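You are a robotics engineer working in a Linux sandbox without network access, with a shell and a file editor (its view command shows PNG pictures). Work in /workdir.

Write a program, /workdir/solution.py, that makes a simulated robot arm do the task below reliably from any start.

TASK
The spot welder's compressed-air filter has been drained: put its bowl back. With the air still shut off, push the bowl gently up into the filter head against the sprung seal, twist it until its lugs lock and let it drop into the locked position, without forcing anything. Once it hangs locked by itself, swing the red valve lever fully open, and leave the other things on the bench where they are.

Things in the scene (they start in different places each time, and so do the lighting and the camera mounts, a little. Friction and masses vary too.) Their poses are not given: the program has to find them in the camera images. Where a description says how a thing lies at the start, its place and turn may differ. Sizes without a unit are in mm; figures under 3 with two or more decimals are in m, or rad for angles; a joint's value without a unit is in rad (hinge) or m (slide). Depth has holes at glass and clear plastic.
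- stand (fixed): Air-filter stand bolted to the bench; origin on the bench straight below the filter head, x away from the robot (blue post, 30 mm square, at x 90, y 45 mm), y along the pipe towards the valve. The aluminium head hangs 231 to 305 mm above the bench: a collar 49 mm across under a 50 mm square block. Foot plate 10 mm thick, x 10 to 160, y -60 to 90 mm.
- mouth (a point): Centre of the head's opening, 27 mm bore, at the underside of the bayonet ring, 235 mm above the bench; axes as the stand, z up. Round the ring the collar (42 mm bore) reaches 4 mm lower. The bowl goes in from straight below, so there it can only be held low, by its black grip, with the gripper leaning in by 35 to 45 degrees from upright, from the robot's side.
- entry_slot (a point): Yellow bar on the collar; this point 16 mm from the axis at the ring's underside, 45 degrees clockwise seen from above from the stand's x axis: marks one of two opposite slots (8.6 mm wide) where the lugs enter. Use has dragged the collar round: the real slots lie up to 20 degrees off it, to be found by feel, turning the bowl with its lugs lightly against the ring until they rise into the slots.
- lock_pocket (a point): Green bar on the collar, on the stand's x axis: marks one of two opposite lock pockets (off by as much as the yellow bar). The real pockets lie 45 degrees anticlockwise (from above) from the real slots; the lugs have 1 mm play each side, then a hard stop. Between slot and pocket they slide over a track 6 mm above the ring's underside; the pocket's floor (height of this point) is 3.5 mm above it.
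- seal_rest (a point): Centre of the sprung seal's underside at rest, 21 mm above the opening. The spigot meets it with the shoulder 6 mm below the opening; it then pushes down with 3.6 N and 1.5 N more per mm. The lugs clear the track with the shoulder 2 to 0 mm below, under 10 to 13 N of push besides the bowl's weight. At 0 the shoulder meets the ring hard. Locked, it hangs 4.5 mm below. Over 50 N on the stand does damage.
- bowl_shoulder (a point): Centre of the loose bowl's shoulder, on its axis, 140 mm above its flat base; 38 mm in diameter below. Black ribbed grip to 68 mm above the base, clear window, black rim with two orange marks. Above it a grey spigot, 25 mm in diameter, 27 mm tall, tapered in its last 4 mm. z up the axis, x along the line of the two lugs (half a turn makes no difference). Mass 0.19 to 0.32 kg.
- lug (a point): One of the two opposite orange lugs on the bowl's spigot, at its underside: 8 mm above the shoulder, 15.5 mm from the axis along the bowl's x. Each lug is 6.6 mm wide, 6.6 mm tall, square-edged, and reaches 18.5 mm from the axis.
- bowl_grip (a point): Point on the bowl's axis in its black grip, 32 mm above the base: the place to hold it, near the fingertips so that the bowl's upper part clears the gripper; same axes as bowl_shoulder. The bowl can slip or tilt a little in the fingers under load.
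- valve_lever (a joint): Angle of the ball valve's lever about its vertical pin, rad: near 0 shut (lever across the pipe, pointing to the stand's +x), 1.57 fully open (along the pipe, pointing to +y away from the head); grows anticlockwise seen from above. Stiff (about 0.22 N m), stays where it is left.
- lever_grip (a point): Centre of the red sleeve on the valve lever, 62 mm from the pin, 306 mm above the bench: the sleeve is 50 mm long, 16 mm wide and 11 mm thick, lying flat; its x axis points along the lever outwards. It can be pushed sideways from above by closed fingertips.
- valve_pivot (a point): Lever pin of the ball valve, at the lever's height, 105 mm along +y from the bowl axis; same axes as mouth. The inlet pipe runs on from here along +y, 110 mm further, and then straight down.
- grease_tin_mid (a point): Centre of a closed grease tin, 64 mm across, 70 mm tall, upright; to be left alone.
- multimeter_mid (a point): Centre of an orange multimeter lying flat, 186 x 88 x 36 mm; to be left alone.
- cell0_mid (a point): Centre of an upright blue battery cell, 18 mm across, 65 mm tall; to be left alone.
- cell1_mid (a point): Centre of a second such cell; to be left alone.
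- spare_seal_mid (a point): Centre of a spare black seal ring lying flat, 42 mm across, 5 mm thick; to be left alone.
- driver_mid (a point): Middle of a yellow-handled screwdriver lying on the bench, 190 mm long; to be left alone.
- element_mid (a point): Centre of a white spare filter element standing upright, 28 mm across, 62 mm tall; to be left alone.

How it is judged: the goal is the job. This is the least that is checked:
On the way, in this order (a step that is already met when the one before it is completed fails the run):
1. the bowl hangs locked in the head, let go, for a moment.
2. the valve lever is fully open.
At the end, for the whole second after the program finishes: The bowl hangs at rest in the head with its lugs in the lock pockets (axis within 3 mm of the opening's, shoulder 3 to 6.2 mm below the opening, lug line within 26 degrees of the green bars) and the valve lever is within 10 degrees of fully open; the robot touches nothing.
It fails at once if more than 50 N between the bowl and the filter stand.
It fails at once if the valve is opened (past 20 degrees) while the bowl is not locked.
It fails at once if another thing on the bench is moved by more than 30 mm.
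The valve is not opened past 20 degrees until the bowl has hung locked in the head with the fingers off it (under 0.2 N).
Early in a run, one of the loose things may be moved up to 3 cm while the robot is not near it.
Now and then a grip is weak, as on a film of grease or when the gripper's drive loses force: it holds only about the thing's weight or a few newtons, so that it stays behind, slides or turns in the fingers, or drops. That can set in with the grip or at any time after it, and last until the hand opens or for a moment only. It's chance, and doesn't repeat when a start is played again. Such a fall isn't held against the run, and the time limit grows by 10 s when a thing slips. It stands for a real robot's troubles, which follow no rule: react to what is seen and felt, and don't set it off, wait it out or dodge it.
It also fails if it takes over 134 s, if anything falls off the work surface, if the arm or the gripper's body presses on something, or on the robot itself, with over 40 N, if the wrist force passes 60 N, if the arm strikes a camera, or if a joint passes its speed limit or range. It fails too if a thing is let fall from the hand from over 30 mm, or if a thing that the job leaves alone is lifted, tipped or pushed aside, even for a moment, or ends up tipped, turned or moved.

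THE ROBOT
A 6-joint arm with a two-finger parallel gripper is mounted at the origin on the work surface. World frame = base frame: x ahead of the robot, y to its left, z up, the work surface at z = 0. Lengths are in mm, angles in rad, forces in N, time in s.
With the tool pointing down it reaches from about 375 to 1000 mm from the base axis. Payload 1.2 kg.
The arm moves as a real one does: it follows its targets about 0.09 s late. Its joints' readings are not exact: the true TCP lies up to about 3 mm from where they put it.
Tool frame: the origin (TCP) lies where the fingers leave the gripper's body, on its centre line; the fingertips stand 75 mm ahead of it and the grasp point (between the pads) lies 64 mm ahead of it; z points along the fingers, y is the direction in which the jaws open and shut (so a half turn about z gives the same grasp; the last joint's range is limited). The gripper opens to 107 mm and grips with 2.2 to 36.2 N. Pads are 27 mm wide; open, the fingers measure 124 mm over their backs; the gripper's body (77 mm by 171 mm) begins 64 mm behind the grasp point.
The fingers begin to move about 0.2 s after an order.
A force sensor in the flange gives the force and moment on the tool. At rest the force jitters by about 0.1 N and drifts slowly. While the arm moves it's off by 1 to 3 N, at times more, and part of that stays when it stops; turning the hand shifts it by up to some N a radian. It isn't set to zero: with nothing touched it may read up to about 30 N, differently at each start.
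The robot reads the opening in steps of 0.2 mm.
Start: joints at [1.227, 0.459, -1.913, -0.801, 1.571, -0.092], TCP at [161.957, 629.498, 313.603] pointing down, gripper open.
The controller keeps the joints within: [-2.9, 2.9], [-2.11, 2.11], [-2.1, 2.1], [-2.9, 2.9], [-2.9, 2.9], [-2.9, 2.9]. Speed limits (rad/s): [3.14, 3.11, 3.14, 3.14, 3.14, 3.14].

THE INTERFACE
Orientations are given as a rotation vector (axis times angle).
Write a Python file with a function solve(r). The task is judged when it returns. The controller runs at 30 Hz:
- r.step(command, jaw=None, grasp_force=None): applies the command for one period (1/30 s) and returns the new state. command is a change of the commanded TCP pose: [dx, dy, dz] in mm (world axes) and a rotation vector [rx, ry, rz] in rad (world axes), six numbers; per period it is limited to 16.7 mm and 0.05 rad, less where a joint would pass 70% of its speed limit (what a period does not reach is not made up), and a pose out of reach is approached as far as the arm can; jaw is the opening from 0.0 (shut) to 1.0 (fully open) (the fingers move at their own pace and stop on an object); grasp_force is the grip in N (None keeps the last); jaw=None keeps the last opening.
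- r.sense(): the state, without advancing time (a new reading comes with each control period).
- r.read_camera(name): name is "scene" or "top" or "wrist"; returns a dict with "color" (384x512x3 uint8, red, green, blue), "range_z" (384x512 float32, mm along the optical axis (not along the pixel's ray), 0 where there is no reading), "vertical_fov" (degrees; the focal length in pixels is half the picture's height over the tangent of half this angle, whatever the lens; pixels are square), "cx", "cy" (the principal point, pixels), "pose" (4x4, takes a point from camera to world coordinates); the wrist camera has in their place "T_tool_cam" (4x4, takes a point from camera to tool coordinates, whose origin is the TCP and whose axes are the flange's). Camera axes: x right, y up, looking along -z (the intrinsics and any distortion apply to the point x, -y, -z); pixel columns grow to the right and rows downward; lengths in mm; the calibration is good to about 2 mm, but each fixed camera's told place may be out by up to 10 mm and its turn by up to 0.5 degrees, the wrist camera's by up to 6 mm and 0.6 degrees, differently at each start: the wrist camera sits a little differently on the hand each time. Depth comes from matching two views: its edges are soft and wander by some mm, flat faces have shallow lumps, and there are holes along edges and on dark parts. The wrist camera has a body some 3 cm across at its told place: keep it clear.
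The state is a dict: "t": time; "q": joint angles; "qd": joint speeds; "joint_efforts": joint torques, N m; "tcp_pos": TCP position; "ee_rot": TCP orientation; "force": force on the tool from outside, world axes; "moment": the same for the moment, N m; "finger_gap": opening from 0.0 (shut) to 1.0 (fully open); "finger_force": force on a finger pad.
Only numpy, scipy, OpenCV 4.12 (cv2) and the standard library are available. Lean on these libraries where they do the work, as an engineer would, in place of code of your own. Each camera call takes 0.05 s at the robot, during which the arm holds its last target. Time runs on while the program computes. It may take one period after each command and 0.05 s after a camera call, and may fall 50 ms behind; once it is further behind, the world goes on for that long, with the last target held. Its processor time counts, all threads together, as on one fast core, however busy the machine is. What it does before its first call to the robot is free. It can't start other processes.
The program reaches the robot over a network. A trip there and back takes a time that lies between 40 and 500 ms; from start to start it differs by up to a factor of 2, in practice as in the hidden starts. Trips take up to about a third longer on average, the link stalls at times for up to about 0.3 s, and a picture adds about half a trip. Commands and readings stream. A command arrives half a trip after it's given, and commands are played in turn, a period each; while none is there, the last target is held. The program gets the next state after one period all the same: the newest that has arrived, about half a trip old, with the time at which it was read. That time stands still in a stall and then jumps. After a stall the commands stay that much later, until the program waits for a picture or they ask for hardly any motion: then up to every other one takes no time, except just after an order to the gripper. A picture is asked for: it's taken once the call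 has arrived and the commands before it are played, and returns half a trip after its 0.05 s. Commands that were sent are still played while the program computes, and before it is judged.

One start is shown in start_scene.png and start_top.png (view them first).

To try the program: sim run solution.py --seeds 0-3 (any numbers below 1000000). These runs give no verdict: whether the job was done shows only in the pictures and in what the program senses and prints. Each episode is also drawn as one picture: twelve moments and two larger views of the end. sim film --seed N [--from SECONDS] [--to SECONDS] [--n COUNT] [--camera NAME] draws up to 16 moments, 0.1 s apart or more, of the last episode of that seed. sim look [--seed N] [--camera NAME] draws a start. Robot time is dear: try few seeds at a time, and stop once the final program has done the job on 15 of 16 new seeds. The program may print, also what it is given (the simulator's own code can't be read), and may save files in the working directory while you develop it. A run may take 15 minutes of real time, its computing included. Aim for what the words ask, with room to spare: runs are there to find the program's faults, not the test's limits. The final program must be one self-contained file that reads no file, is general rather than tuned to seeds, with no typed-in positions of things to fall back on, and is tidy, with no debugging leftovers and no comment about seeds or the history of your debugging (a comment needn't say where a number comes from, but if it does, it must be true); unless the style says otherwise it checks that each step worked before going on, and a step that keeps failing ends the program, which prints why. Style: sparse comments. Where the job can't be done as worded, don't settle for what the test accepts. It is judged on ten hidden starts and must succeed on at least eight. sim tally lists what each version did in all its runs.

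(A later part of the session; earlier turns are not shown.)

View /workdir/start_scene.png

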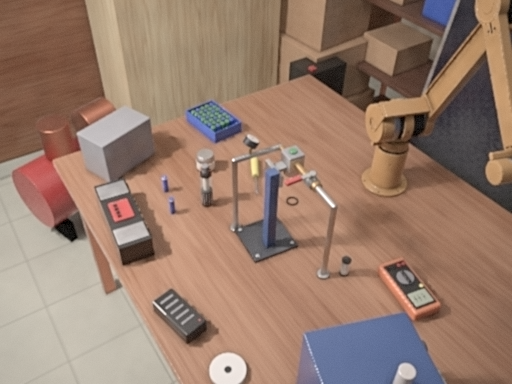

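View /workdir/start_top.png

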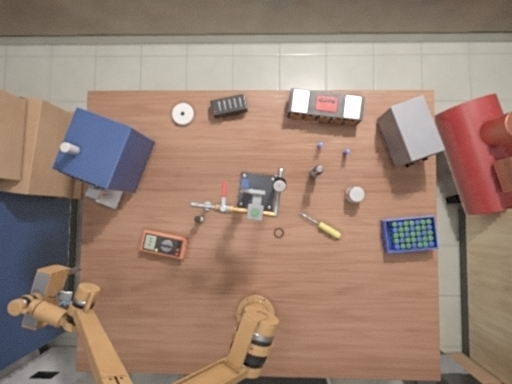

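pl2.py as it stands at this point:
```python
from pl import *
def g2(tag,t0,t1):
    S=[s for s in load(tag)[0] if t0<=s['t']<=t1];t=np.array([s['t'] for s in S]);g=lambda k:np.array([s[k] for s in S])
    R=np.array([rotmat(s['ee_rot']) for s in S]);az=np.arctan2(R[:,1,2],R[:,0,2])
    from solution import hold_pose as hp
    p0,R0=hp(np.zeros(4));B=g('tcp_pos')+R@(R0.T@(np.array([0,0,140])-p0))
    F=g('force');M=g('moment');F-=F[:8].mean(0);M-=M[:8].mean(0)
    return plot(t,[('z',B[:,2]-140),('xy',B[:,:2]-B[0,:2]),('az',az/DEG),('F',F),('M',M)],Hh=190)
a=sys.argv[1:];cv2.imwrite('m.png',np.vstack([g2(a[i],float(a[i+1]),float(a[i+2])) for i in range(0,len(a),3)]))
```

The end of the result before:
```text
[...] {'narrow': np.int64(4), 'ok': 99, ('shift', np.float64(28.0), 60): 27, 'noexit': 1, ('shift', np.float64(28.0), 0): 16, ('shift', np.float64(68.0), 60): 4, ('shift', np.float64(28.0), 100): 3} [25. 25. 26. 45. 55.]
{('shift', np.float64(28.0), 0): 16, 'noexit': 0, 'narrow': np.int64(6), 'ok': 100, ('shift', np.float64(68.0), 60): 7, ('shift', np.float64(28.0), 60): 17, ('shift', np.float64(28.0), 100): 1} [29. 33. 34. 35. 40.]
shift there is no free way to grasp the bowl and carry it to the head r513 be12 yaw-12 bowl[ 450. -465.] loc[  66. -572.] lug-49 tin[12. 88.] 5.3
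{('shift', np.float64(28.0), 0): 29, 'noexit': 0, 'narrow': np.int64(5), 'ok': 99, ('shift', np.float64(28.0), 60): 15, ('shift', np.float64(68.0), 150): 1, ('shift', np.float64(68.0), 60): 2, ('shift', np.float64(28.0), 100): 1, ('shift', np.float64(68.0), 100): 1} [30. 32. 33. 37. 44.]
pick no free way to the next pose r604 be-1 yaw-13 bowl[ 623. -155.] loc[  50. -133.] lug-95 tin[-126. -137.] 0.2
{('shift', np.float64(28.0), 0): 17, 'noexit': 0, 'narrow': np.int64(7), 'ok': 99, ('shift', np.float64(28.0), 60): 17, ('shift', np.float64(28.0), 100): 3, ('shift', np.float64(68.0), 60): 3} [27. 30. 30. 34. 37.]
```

```bash
cd /workdir && md5sum solution.py && sim run solution.py --seeds 300-307 > run_b.txt 2>&1; cat run_b.txt; sim tally | tail -1
```

```text
fd6cc7a4177bacd2aca8698554352fb3  solution.py
seed 300: ran (97.09 s, 0.98 s of it while the program computed)
  peaks (forces smoothed over 0.04 s; joint_speed as a share of its limit): {'wrist_N': 17.53, 'joint_speed': 0.58}
  printed:
      13.4 s  head at [469.1  46.1], turned -5 deg; bowl at [ 471.3 -402.2], lugs at -32 deg
      13.4 s  moving the bowl by 0 mm and 82 deg to get a free grasp
      30.5 s  the bowl has slid in the fingers: taking a new grip
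      41.8 s  head at [469.3  46.1], turned -6 deg; bowl at [ 473.  -403.4], lugs at 49 deg
      67.9 s  the lugs are in the slots
      81.2 s  the bowl hangs locked
      95.2 s  valve lever at 91 deg
      95.2 s  done: the bowl is locked and the valve is open
seed 301: ran (71.83 s, 0.4 s of it while the program computed)
  peaks (forces smoothed over 0.04 s; joint_speed as a share of its limit): {'wrist_N': 18.07, 'joint_speed': 0.51}
  printed:
      14.2 s  head at [607.8  16.2], turned 10 deg; bowl at [ 356.1 -355.3], lugs at -86 deg
      42.2 s  the lugs are in the slots
      56.5 s  the bowl hangs locked
      69.8 s  valve lever at 92 deg
      69.8 s  done: the bowl is locked and the valve is open
seed 302: ran (87.0 s, 0.44 s of it while the program computed)
  peaks (forces smoothed over 0.04 s; joint_speed as a share of its limit): {'wrist_N': 23.8, 'joint_speed': 0.51}
  printed:
      14.8 s  head at [516.5 -38.9], turned 1 deg; bowl at [ 366.1 -287.9], lugs at -35 deg
      14.8 s  moving the bowl by 0 mm and -37 deg to get a free grasp
      55.7 s  the lugs are in the slots
      70.7 s  the bowl hangs locked
      85.0 s  valve lever at 91 deg
      85.0 s  done: the bowl is locked and the valve is open
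seed 303: ran (94.6 s, 0.64 s of it while the program computed)
  peaks (forces smoothed over 0.04 s; joint_speed as a share of its limit): {'wrist_N': 15.34, 'joint_speed': 0.58}
  printed:
      14.6 s  head at [419.6  64.3], turned -6 deg; bowl at [ 525.8 -464.7], lugs at -35 deg
      14.6 s  moving the bowl by 0 mm and 64 deg to get a free grasp
      51.8 s  the lugs are in the slots
      64.3 s  the lugs rest on the track: twisting on with a new grip
      77.4 s  the bowl hangs locked
      92.6 s  valve lever at 94 deg
      92.6 s  done: the bowl is locked and the valve is open
seed 304: ran (69.66 s, 0.28 s of it while the program computed)
  peaks (forces smoothed over 0.04 s; joint_speed as a share of its limit): {'wrist_N': 18.02, 'joint_speed': 0.55}
  printed:
      13.6 s  head at [555.5  29.2], turned 3 deg; bowl at [ 527.5 -299. ], lugs at 82 deg
      39.2 s  the lugs are in the slots
      53.5 s  the bowl hangs locked
      67.7 s  valve lever at 92 deg
      67.7 s  done: the bowl is locked and the valve is open
seed 305: ran (74.12 s, 0.36 s of it while the program computed)
  peaks (forces smoothed over 0.04 s; joint_speed as a share of its limit): {'wrist_N': 15.97, 'joint_speed': 0.55}
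  printed:
      14.1 s  head at [531.6  -3.8], turned 0 deg; bowl at [ 512.1 -408.1], lugs at -61 deg
      42.5 s  the lugs are in the slots
      57.0 s  the bowl hangs locked
      72.1 s  valve lever at 93 deg
      72.1 s  done: the bowl is locked and the valve is open
seed 306: ran (73.39 s, 0.28 s of it while the program computed)
  peaks (forces smoothed over 0.04 s; joint_speed as a share of its limit): {'wrist_N': 15.54, 'joint_speed': 0.51}
  printed:
      14.8 s  head at [631.5 -18.8], turned 8 deg; bowl at [ 477.2 -285.5], lugs at -66 deg
      42.9 s  the lugs are in the slots
      57.7 s  the bowl hangs locked
      71.2 s  valve lever at 91 deg
      71.2 s  done: the bowl is locked and the valve is open
seed 307: ran (100.01 s, 0.68 s of it while the program computed)
  peaks (forces smoothed over 0.04 s; joint_speed as a share of its limit): {'wrist_N': 16.16, 'joint_speed': 0.53}
  printed:
      13.7 s  head at [483.6 111.7], turned 9 deg; bowl at [ 401.9 -327.7], lugs at -15 deg
      13.7 s  moving the bowl by 0 mm and -63 deg to get a free grasp
      32.5 s  the bowl has slid in the fingers: taking a new grip
      42.1 s  head at [483.6 111.9], turned 9 deg; bowl at [ 400.9 -328.9], lugs at -80 deg
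      70.8 s  the lugs are in the slots
      84.7 s  the bowl hangs locked
      98.1 s  valve lever at 91 deg
      98.1 s  done: the bowl is locked and the valve is open
seed 300 drawn, picture: /workdir/pics/film_77_300.png
seed 301 drawn, picture: /workdir/pics/film_77_301.png
seed 302 drawn, picture: /workdir/pics/film_77_302.png
seed 303 drawn, picture: /workdir/pics/film_77_303.png
seed 304 drawn, picture: /workdir/pics/film_77_304.png
seed 305 drawn, picture: /workdir/pics/film_77_305.png
seed 306 drawn, picture: /workdir/pics/film_77_306.png
seed 307 drawn, picture: /workdir/pics/film_77_307.png
8 run
version 24, solution.py as it stands: 8 runs, on seeds 300-307; peak wrist force 24 N, highest fall 0 mm, largest shift of a thing to be left alone 0 mm
```

```bash
cd /workdir && sim film --seed 300 --from 27 --to 32 --n 8 --camera wrist; sim film --seed 307 --from 28.5 --to 34 --n 8 --camera wrist; python3 - <<'E'
import cv2,glob,numpy as np,os
f=[max(glob.glob(f'/workdir/pics/part_*_{s}.png'),key=os.path.getmtime) for s in(300,307)]
cv2.imwrite('m.png',np.vstack([cv2.imread(x) for x in f]))
E
```

View /workdir/m.png

View /workdir/pics/film_77_303.png

```text
picture: /workdir/pics/part_5_300.png
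picture: /workdir/pics/part_6_307.png
```

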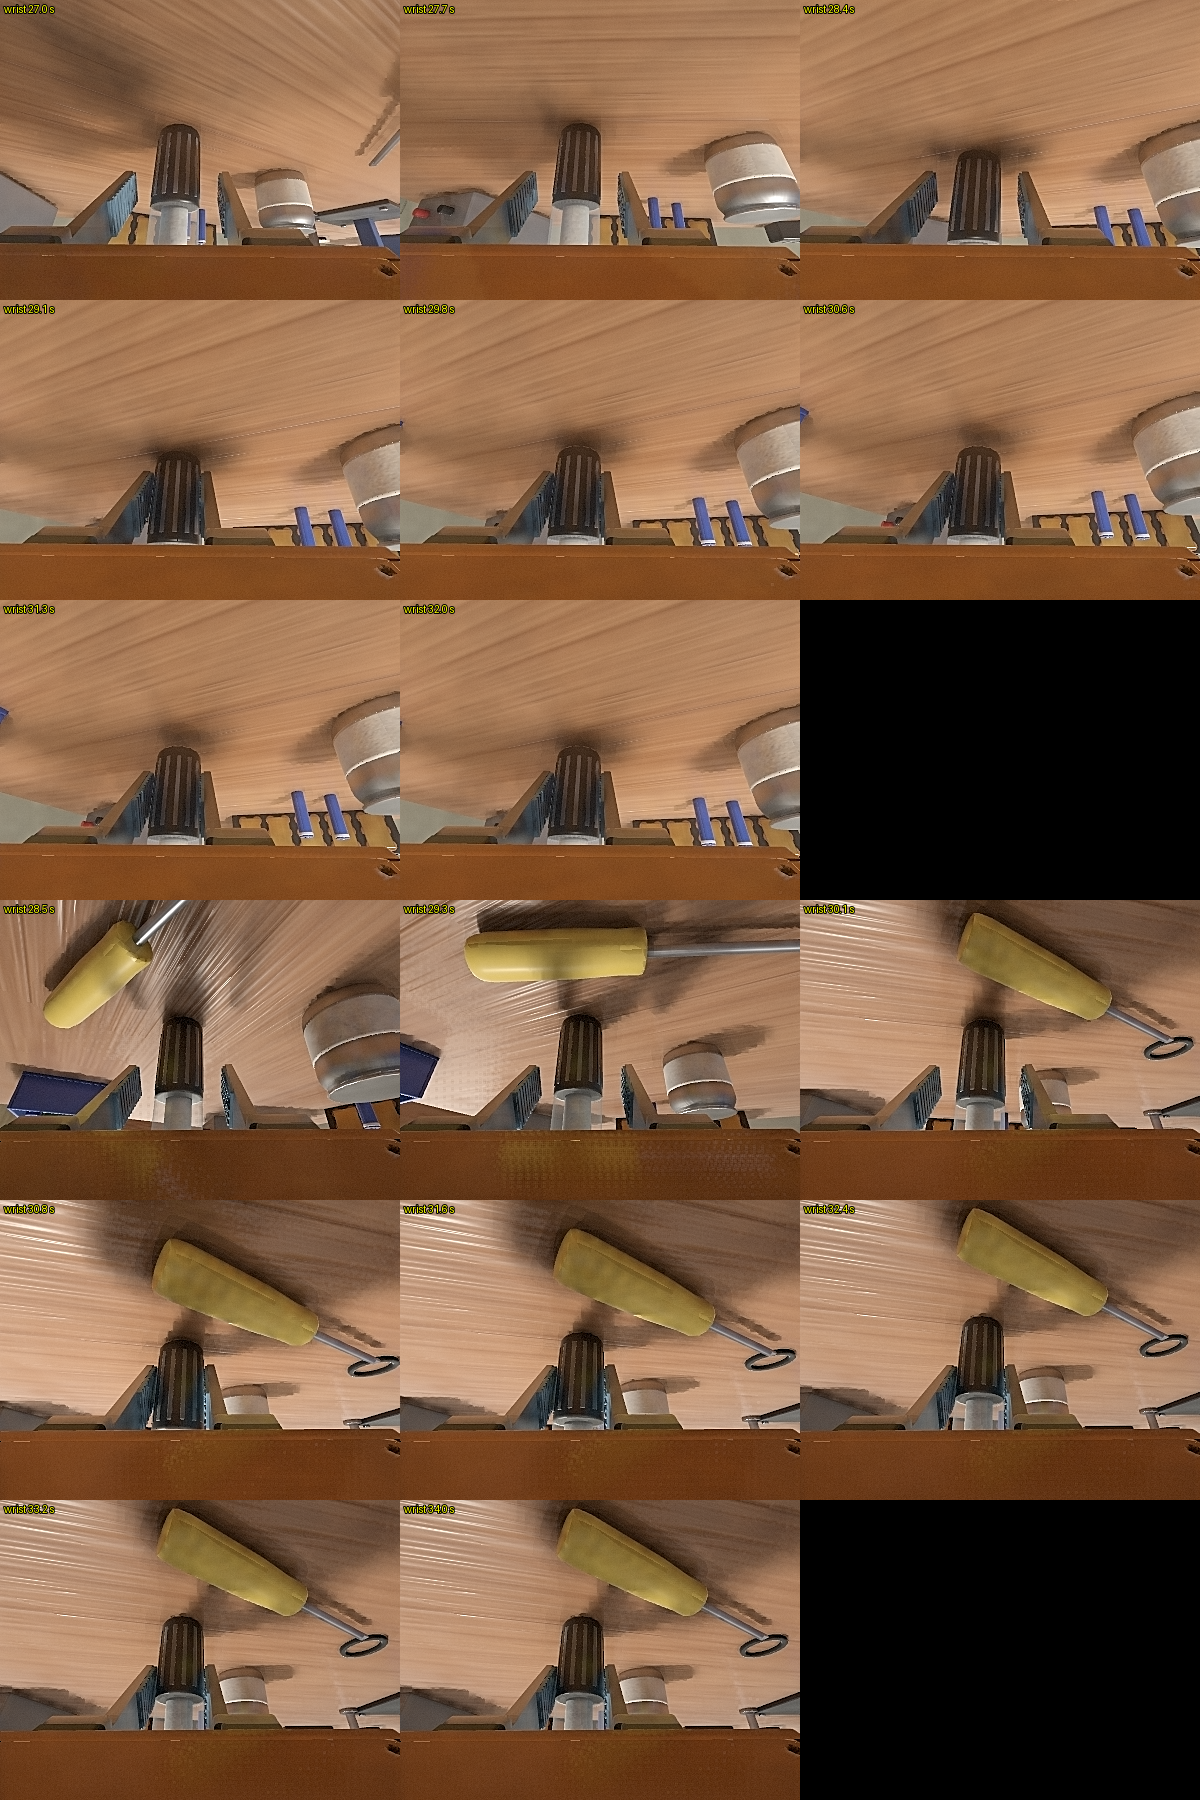

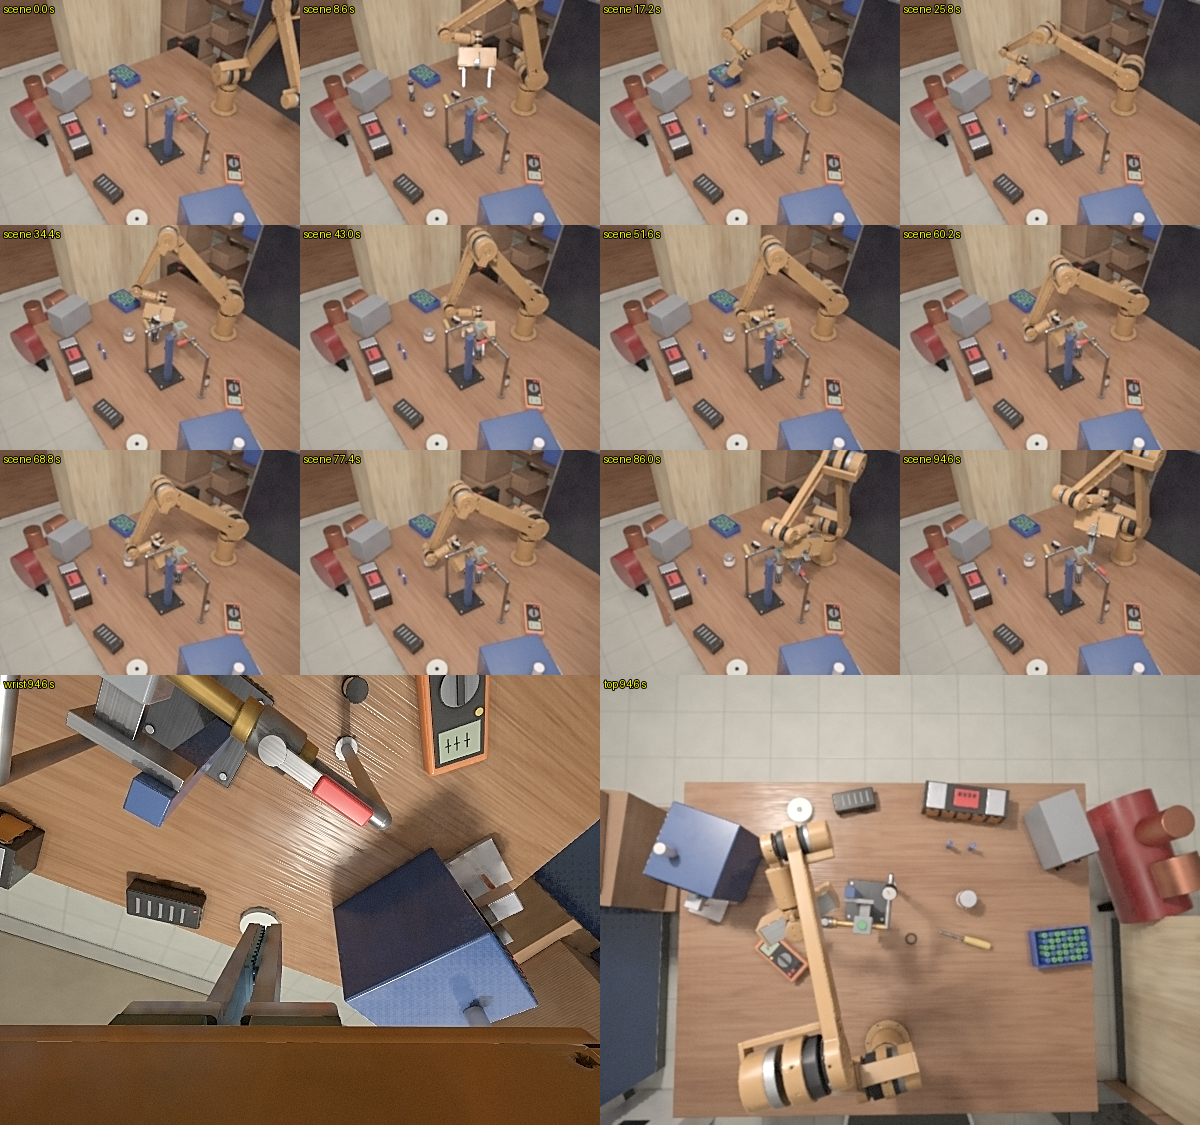

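```bash
cd /workdir && sim run solution.py --seeds 308-315 > run_c.txt 2>&1; cat run_c.txt; sim tally | tail -1
```

```text
seed 308: ran (68.1 s, 0.44 s of it while the program computed)
  peaks (forces smoothed over 0.04 s; joint_speed as a share of its limit): {'wrist_N': 17.15, 'joint_speed': 0.51}
  printed:
      12.9 s  head at [613.1 -10. ], turned 0 deg; bowl at [ 511.2 -170.2], lugs at -33 deg
      39.5 s  the lugs are in the slots
      53.3 s  the bowl hangs locked
      66.2 s  valve lever at 91 deg
      66.2 s  done: the bowl is locked and the valve is open
seed 309: ran (128.56 s, 0.42 s of it while the program computed)
  peaks (forces smoothed over 0.04 s; joint_speed as a share of its limit): {'wrist_N': 20.94, 'joint_speed': 0.51}
  printed:
      14.4 s  head at [589.7 -92.5], turned 3 deg; bowl at [ 582.4 -338.1], lugs at -69 deg
      14.4 s  moving the bowl by 60 mm and -23 deg to get a free grasp
      50.0 s  the lugs are in the slots
      55.3 s  the twist was held up: pushing a little further
      64.2 s  the lugs did not catch: taking a new grip
      96.1 s  the lugs are in the slots
     111.1 s  the bowl hangs locked
     126.6 s  valve lever at 90 deg
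     126.6 s  done: the bowl is locked and the valve is open
seed 310: ran (69.51 s, 0.28 s of it while the program computed)
  peaks (forces smoothed over 0.04 s; joint_speed as a share of its limit): {'wrist_N': 16.48, 'joint_speed': 0.53}
  printed:
      13.6 s  head at [599.   46.1], turned 4 deg; bowl at [ 529.5 -278.7], lugs at -49 deg
      40.3 s  the lugs are in the slots
      54.2 s  the bowl hangs locked
      67.6 s  valve lever at 91 deg
      67.6 s  done: the bowl is locked and the valve is open
seed 311: ran (70.22 s, 0.38 s of it while the program computed)
  peaks (forces smoothed over 0.04 s; joint_speed as a share of its limit): {'wrist_N': 17.52, 'joint_speed': 0.54}
  printed:
      13.4 s  head at [548.9 143.2], turned 4 deg; bowl at [ 529.3 -214.5], lugs at -68 deg
      40.3 s  the lugs are in the slots
      54.2 s  the bowl hangs locked
      68.3 s  valve lever at 93 deg
      68.3 s  done: the bowl is locked and the valve is open
seed 312: stopped at 144.01 s: out of time (144.01 s, 0.45 s of it while the program computed)
  peaks (forces smoothed over 0.04 s; joint_speed as a share of its limit): {'wrist_N': 26.23, 'joint_speed': 0.53}
  printed:
      14.3 s  head at [553.8 -23.3], turned -11 deg; bowl at [ 524.2 -279.5], lugs at -60 deg
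      14.3 s  moving the bowl by 60 mm and -2 deg to get a free grasp
      51.8 s  the lugs are in the slots
      57.6 s  the twist was held up: pushing a little further
      65.7 s  the lugs did not catch: taking a new grip
      87.2 s  the spigot met the ring
      88.8 s  the bowl is not upright in the fingers: taking a new grip
     119.3 s  the lugs are in the slots
     133.4 s  the bowl hangs locked
seed 313: ran (73.91 s, 0.42 s of it while the program computed)
  peaks (forces smoothed over 0.04 s; joint_speed as a share of its limit): {'wrist_N': 17.2, 'joint_speed': 0.51}
  printed:
      14.2 s  head at [570.5 152.9], turned -2 deg; bowl at [ 587.7 -404.9], lugs at -26 deg
      44.0 s  the lugs are in the slots
      57.9 s  the bowl hangs locked
      72.0 s  valve lever at 91 deg
      72.0 s  done: the bowl is locked and the valve is open
seed 314: ran (69.16 s, 0.34 s of it while the program computed)
  peaks (forces smoothed over 0.04 s; joint_speed as a share of its limit): {'wrist_N': 15.64, 'joint_speed': 0.51}
  printed:
      13.1 s  head at [615.5  29.9], turned 2 deg; bowl at [ 376.8 -209.2], lugs at -78 deg
      40.6 s  the lugs are in the slots
      54.4 s  the bowl hangs locked
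      67.3 s  valve lever at 91 deg
      67.3 s  done: the bowl is locked and the valve is open
seed 315: ran (69.13 s, 0.38 s of it while the program computed)
  peaks (forces smoothed over 0.04 s; joint_speed as a share of its limit): {'wrist_N': 18.77, 'joint_speed': 0.51}
  printed:
      15.9 s  head at [510.2   4.8], turned 5 deg; bowl at [ 693.5 -107.6], lugs at -33 deg
      40.2 s  the lugs are in the slots
      53.7 s  the bowl hangs locked
      67.3 s  valve lever at 91 deg
      67.3 s  done: the bowl is locked and the valve is open
seed 308 drawn, picture: /workdir/pics/film_85_308.png
seed 309 drawn, picture: /workdir/pics/film_85_309.png
seed 310 drawn, picture: /workdir/pics/film_85_310.png
seed 311 drawn, picture: /workdir/pics/film_85_311.png
seed 312 drawn, picture: /workdir/pics/film_85_312.png
seed 313 drawn, picture: /workdir/pics/film_85_313.png
seed 314 drawn, picture: /workdir/pics/film_85_314.png
seed 315 drawn, picture: /workdir/pics/film_85_315.png
8 run
version 24, solution.py as it stands: 16 runs, on seeds 300-315; peak wrist force 26 N, highest fall 0 mm, largest shift of a thing to be left alone 0 mm
```

```bash
cd /workdir && sim film --seed 309 --from 49.5 --to 65 --n 12 --camera wrist; sim film --seed 312 --from 51 --to 66.5 --n 12 --camera wrist; python3 - <<'E'
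import cv2,glob,numpy as np,os
f=[max(glob.glob(f'/workdir/pics/part_*_{s}.png'),key=os.path.getmtime) for s in(309,312)]
cv2.imwrite('m.png',np.vstack([cv2.imread(x) for x in f]))
E
sim film --seed 312 --from 65 --to 92 --n 16 --camera wrist
```

View /workdir/m.png

View /workdir/pics/part_9_312.png

```text
picture: /workdir/pics/part_7_309.png
picture: /workdir/pics/part_8_312.png
picture: /workdir/pics/part_9_312.png
```

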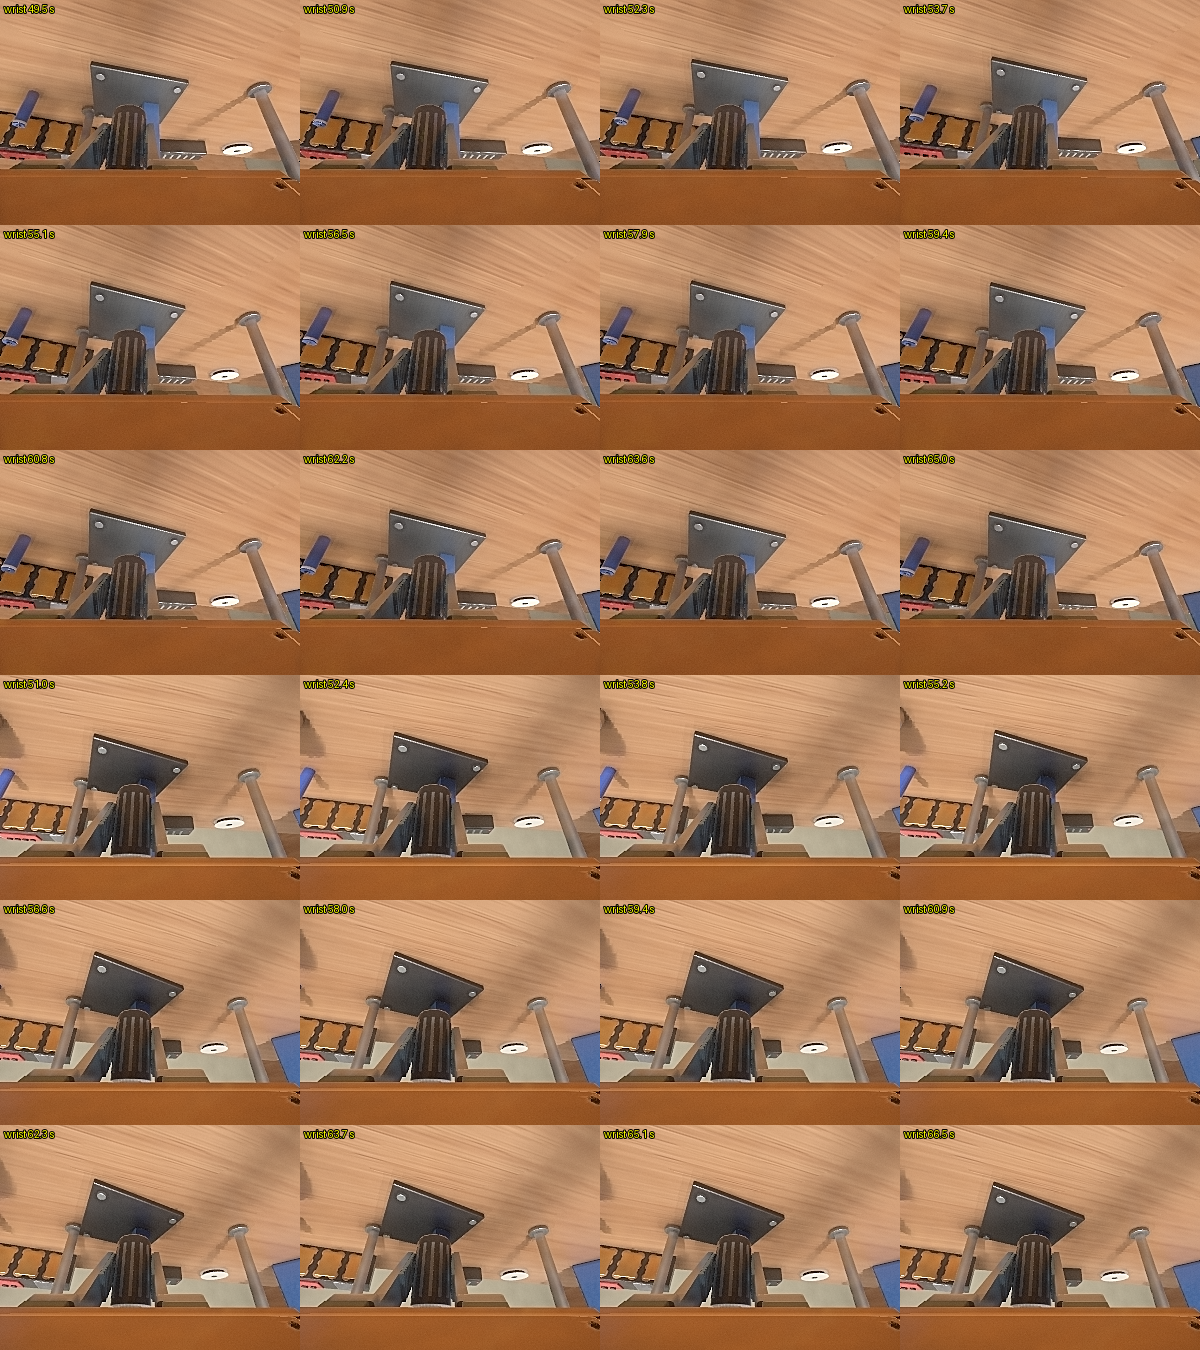

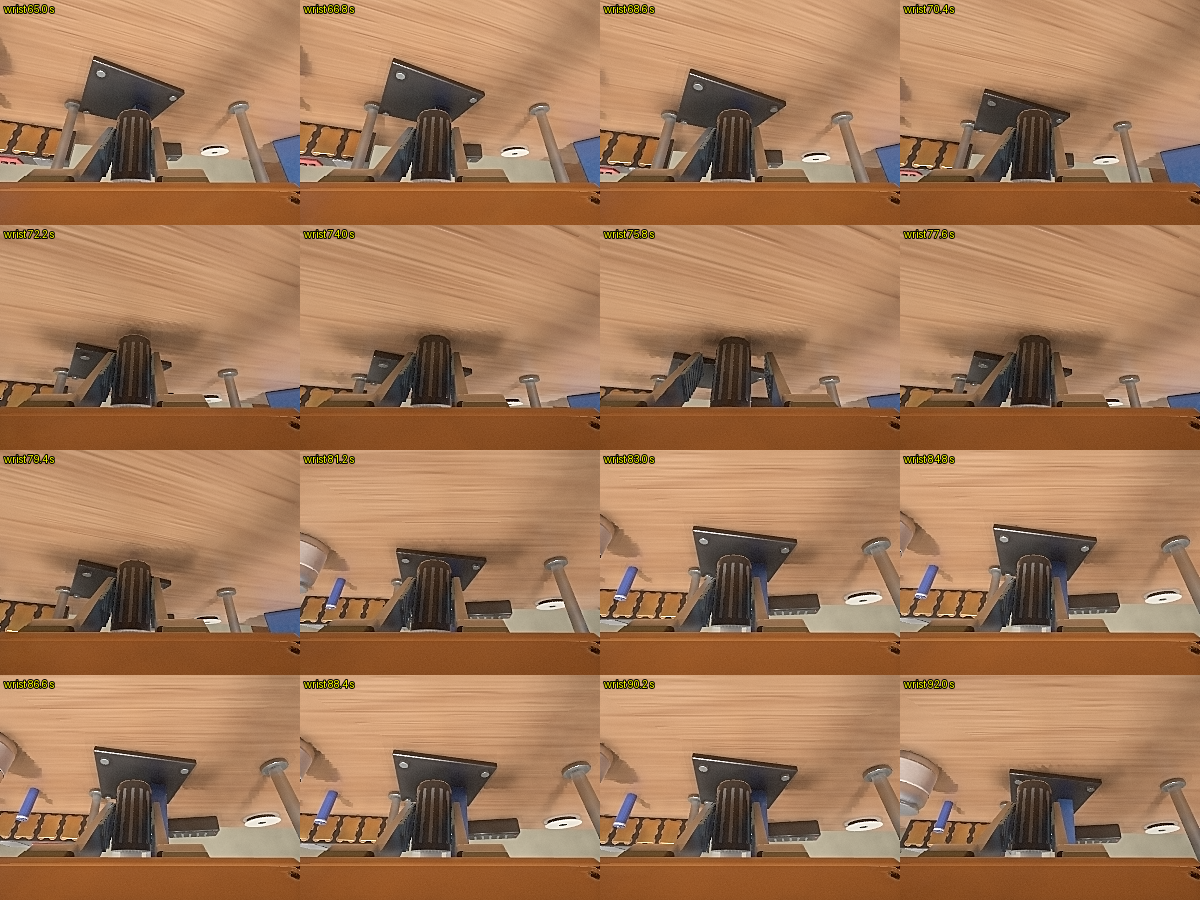

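```bash
cd /workdir && cp solution.py sol_v24.py; (cat solution.py devwrap.py devstop.py; echo STOP=64) > dev.py; sim run dev.py --seeds 309,312 2>&1 | grep -E 'seed|^ +[0-9]|log ' | tee tr.txt; T=($(grep -o 'log [0-9]*' tr.txt | cut -c5-)); python3 pl2.py ${T[0]} 35 64 ${T[1]} 36.5 64
```

View /workdir/m.png

```text
seed 309: ran (65.74 s, 0.26 s of it while the program computed)
      14.4 s  head at [589.7 -92.5], turned 3 deg; bowl at [ 582.2 -338.1], lugs at -69 deg
      14.4 s  moving the bowl by 60 mm and -23 deg to get a free grasp
       36.5-41.3 creep [78.5  3.2  5. ] {} -> False hold [589.66 -92.51  78.5    0.23] push -0.1 bias 2.5
       41.3-43.4 creep [85.8  1.6  3. ] {} -> True hold [589.66 -92.51  80.4    0.23] push 2.6 bias 2.5
       47.4-47.7 creep [83.26  2.    6.  ] {} -> True hold [589.66 -92.51  82.41   0.29] push 9.4 bias 2.5
       48.8-50.6 creep [85.18  2.    6.  ] {} -> False hold [589.65 -92.5   85.18   0.4 ] push -0.3 bias 2.5
       41.3-50.6 find_slot [] {} -> 0.39645340981780186 hold [589.65 -92.5   85.18   0.4 ] push -0.3 bias 2.5
       52.3-54.8 creep [95.5  2.8  3. ] {} -> True hold [589.65 -92.5   90.32   0.4 ] push 3.7 bias 0.7
      54.8 s  the lugs are in the slots
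       54.8-57.1 creep [95.42  3.   20.  ] {} -> False hold [589.67 -92.5   95.42   0.4 ] push 11.0 bias 0.7
       57.6-62.3 twist [1.18] {} -> 1.1818515732152501 hold [589.9  -90.86  94.86   1.18] push 12.3 bias 0.7
    log 9361 t 64.0333
seed 312: ran (65.92 s, 0.53 s of it while the program computed)
      14.3 s  head at [553.6 -23.2], turned -11 deg; bowl at [ 524.2 -278.9], lugs at -60 deg
      14.3 s  moving the bowl by 60 mm and -2 deg to get a free grasp
       37.4-42.1 creep [78.5  3.2  5. ] {} -> False hold [553.6  -23.24  78.5   -0.01] push -0.2 bias 2.4
       42.1-44.9 creep [85.8  1.6  3. ] {} -> True hold [553.6  -23.24  81.57  -0.01] push 3.3 bias 2.4
       47.2-49.0 creep [84.24  2.    6.  ] {} -> False hold [553.72 -23.34  84.24   0.24] push 0.2 bias 2.4
       42.1-49.0 find_slot [] {} -> 0.2374619411641891 hold [553.72 -23.34  84.24   0.24] push 0.2 bias 2.4
       50.6-53.2 creep [95.5  2.8  3. ] {} -> True hold [553.88 -23.36  89.81   0.24] push 3.3 bias 2.1
      53.2 s  the lugs are in the slots
       53.2-55.5 creep [94.91  3.   20.  ] {} -> False hold [553.92 -23.36  94.91   0.24] push 13.2 bias 2.1
       56.0-60.8 twist [1.02] {} -> 1.0228601045616375 hold [553.94 -23.36  94.15   1.02] push 11.7 bias 2.1
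    log 7267 t 64.15
seed 309 drawn, picture: /workdir/pics/film_87_309.png
seed 312 drawn, picture: /workdir/pics/film_87_312.png
```

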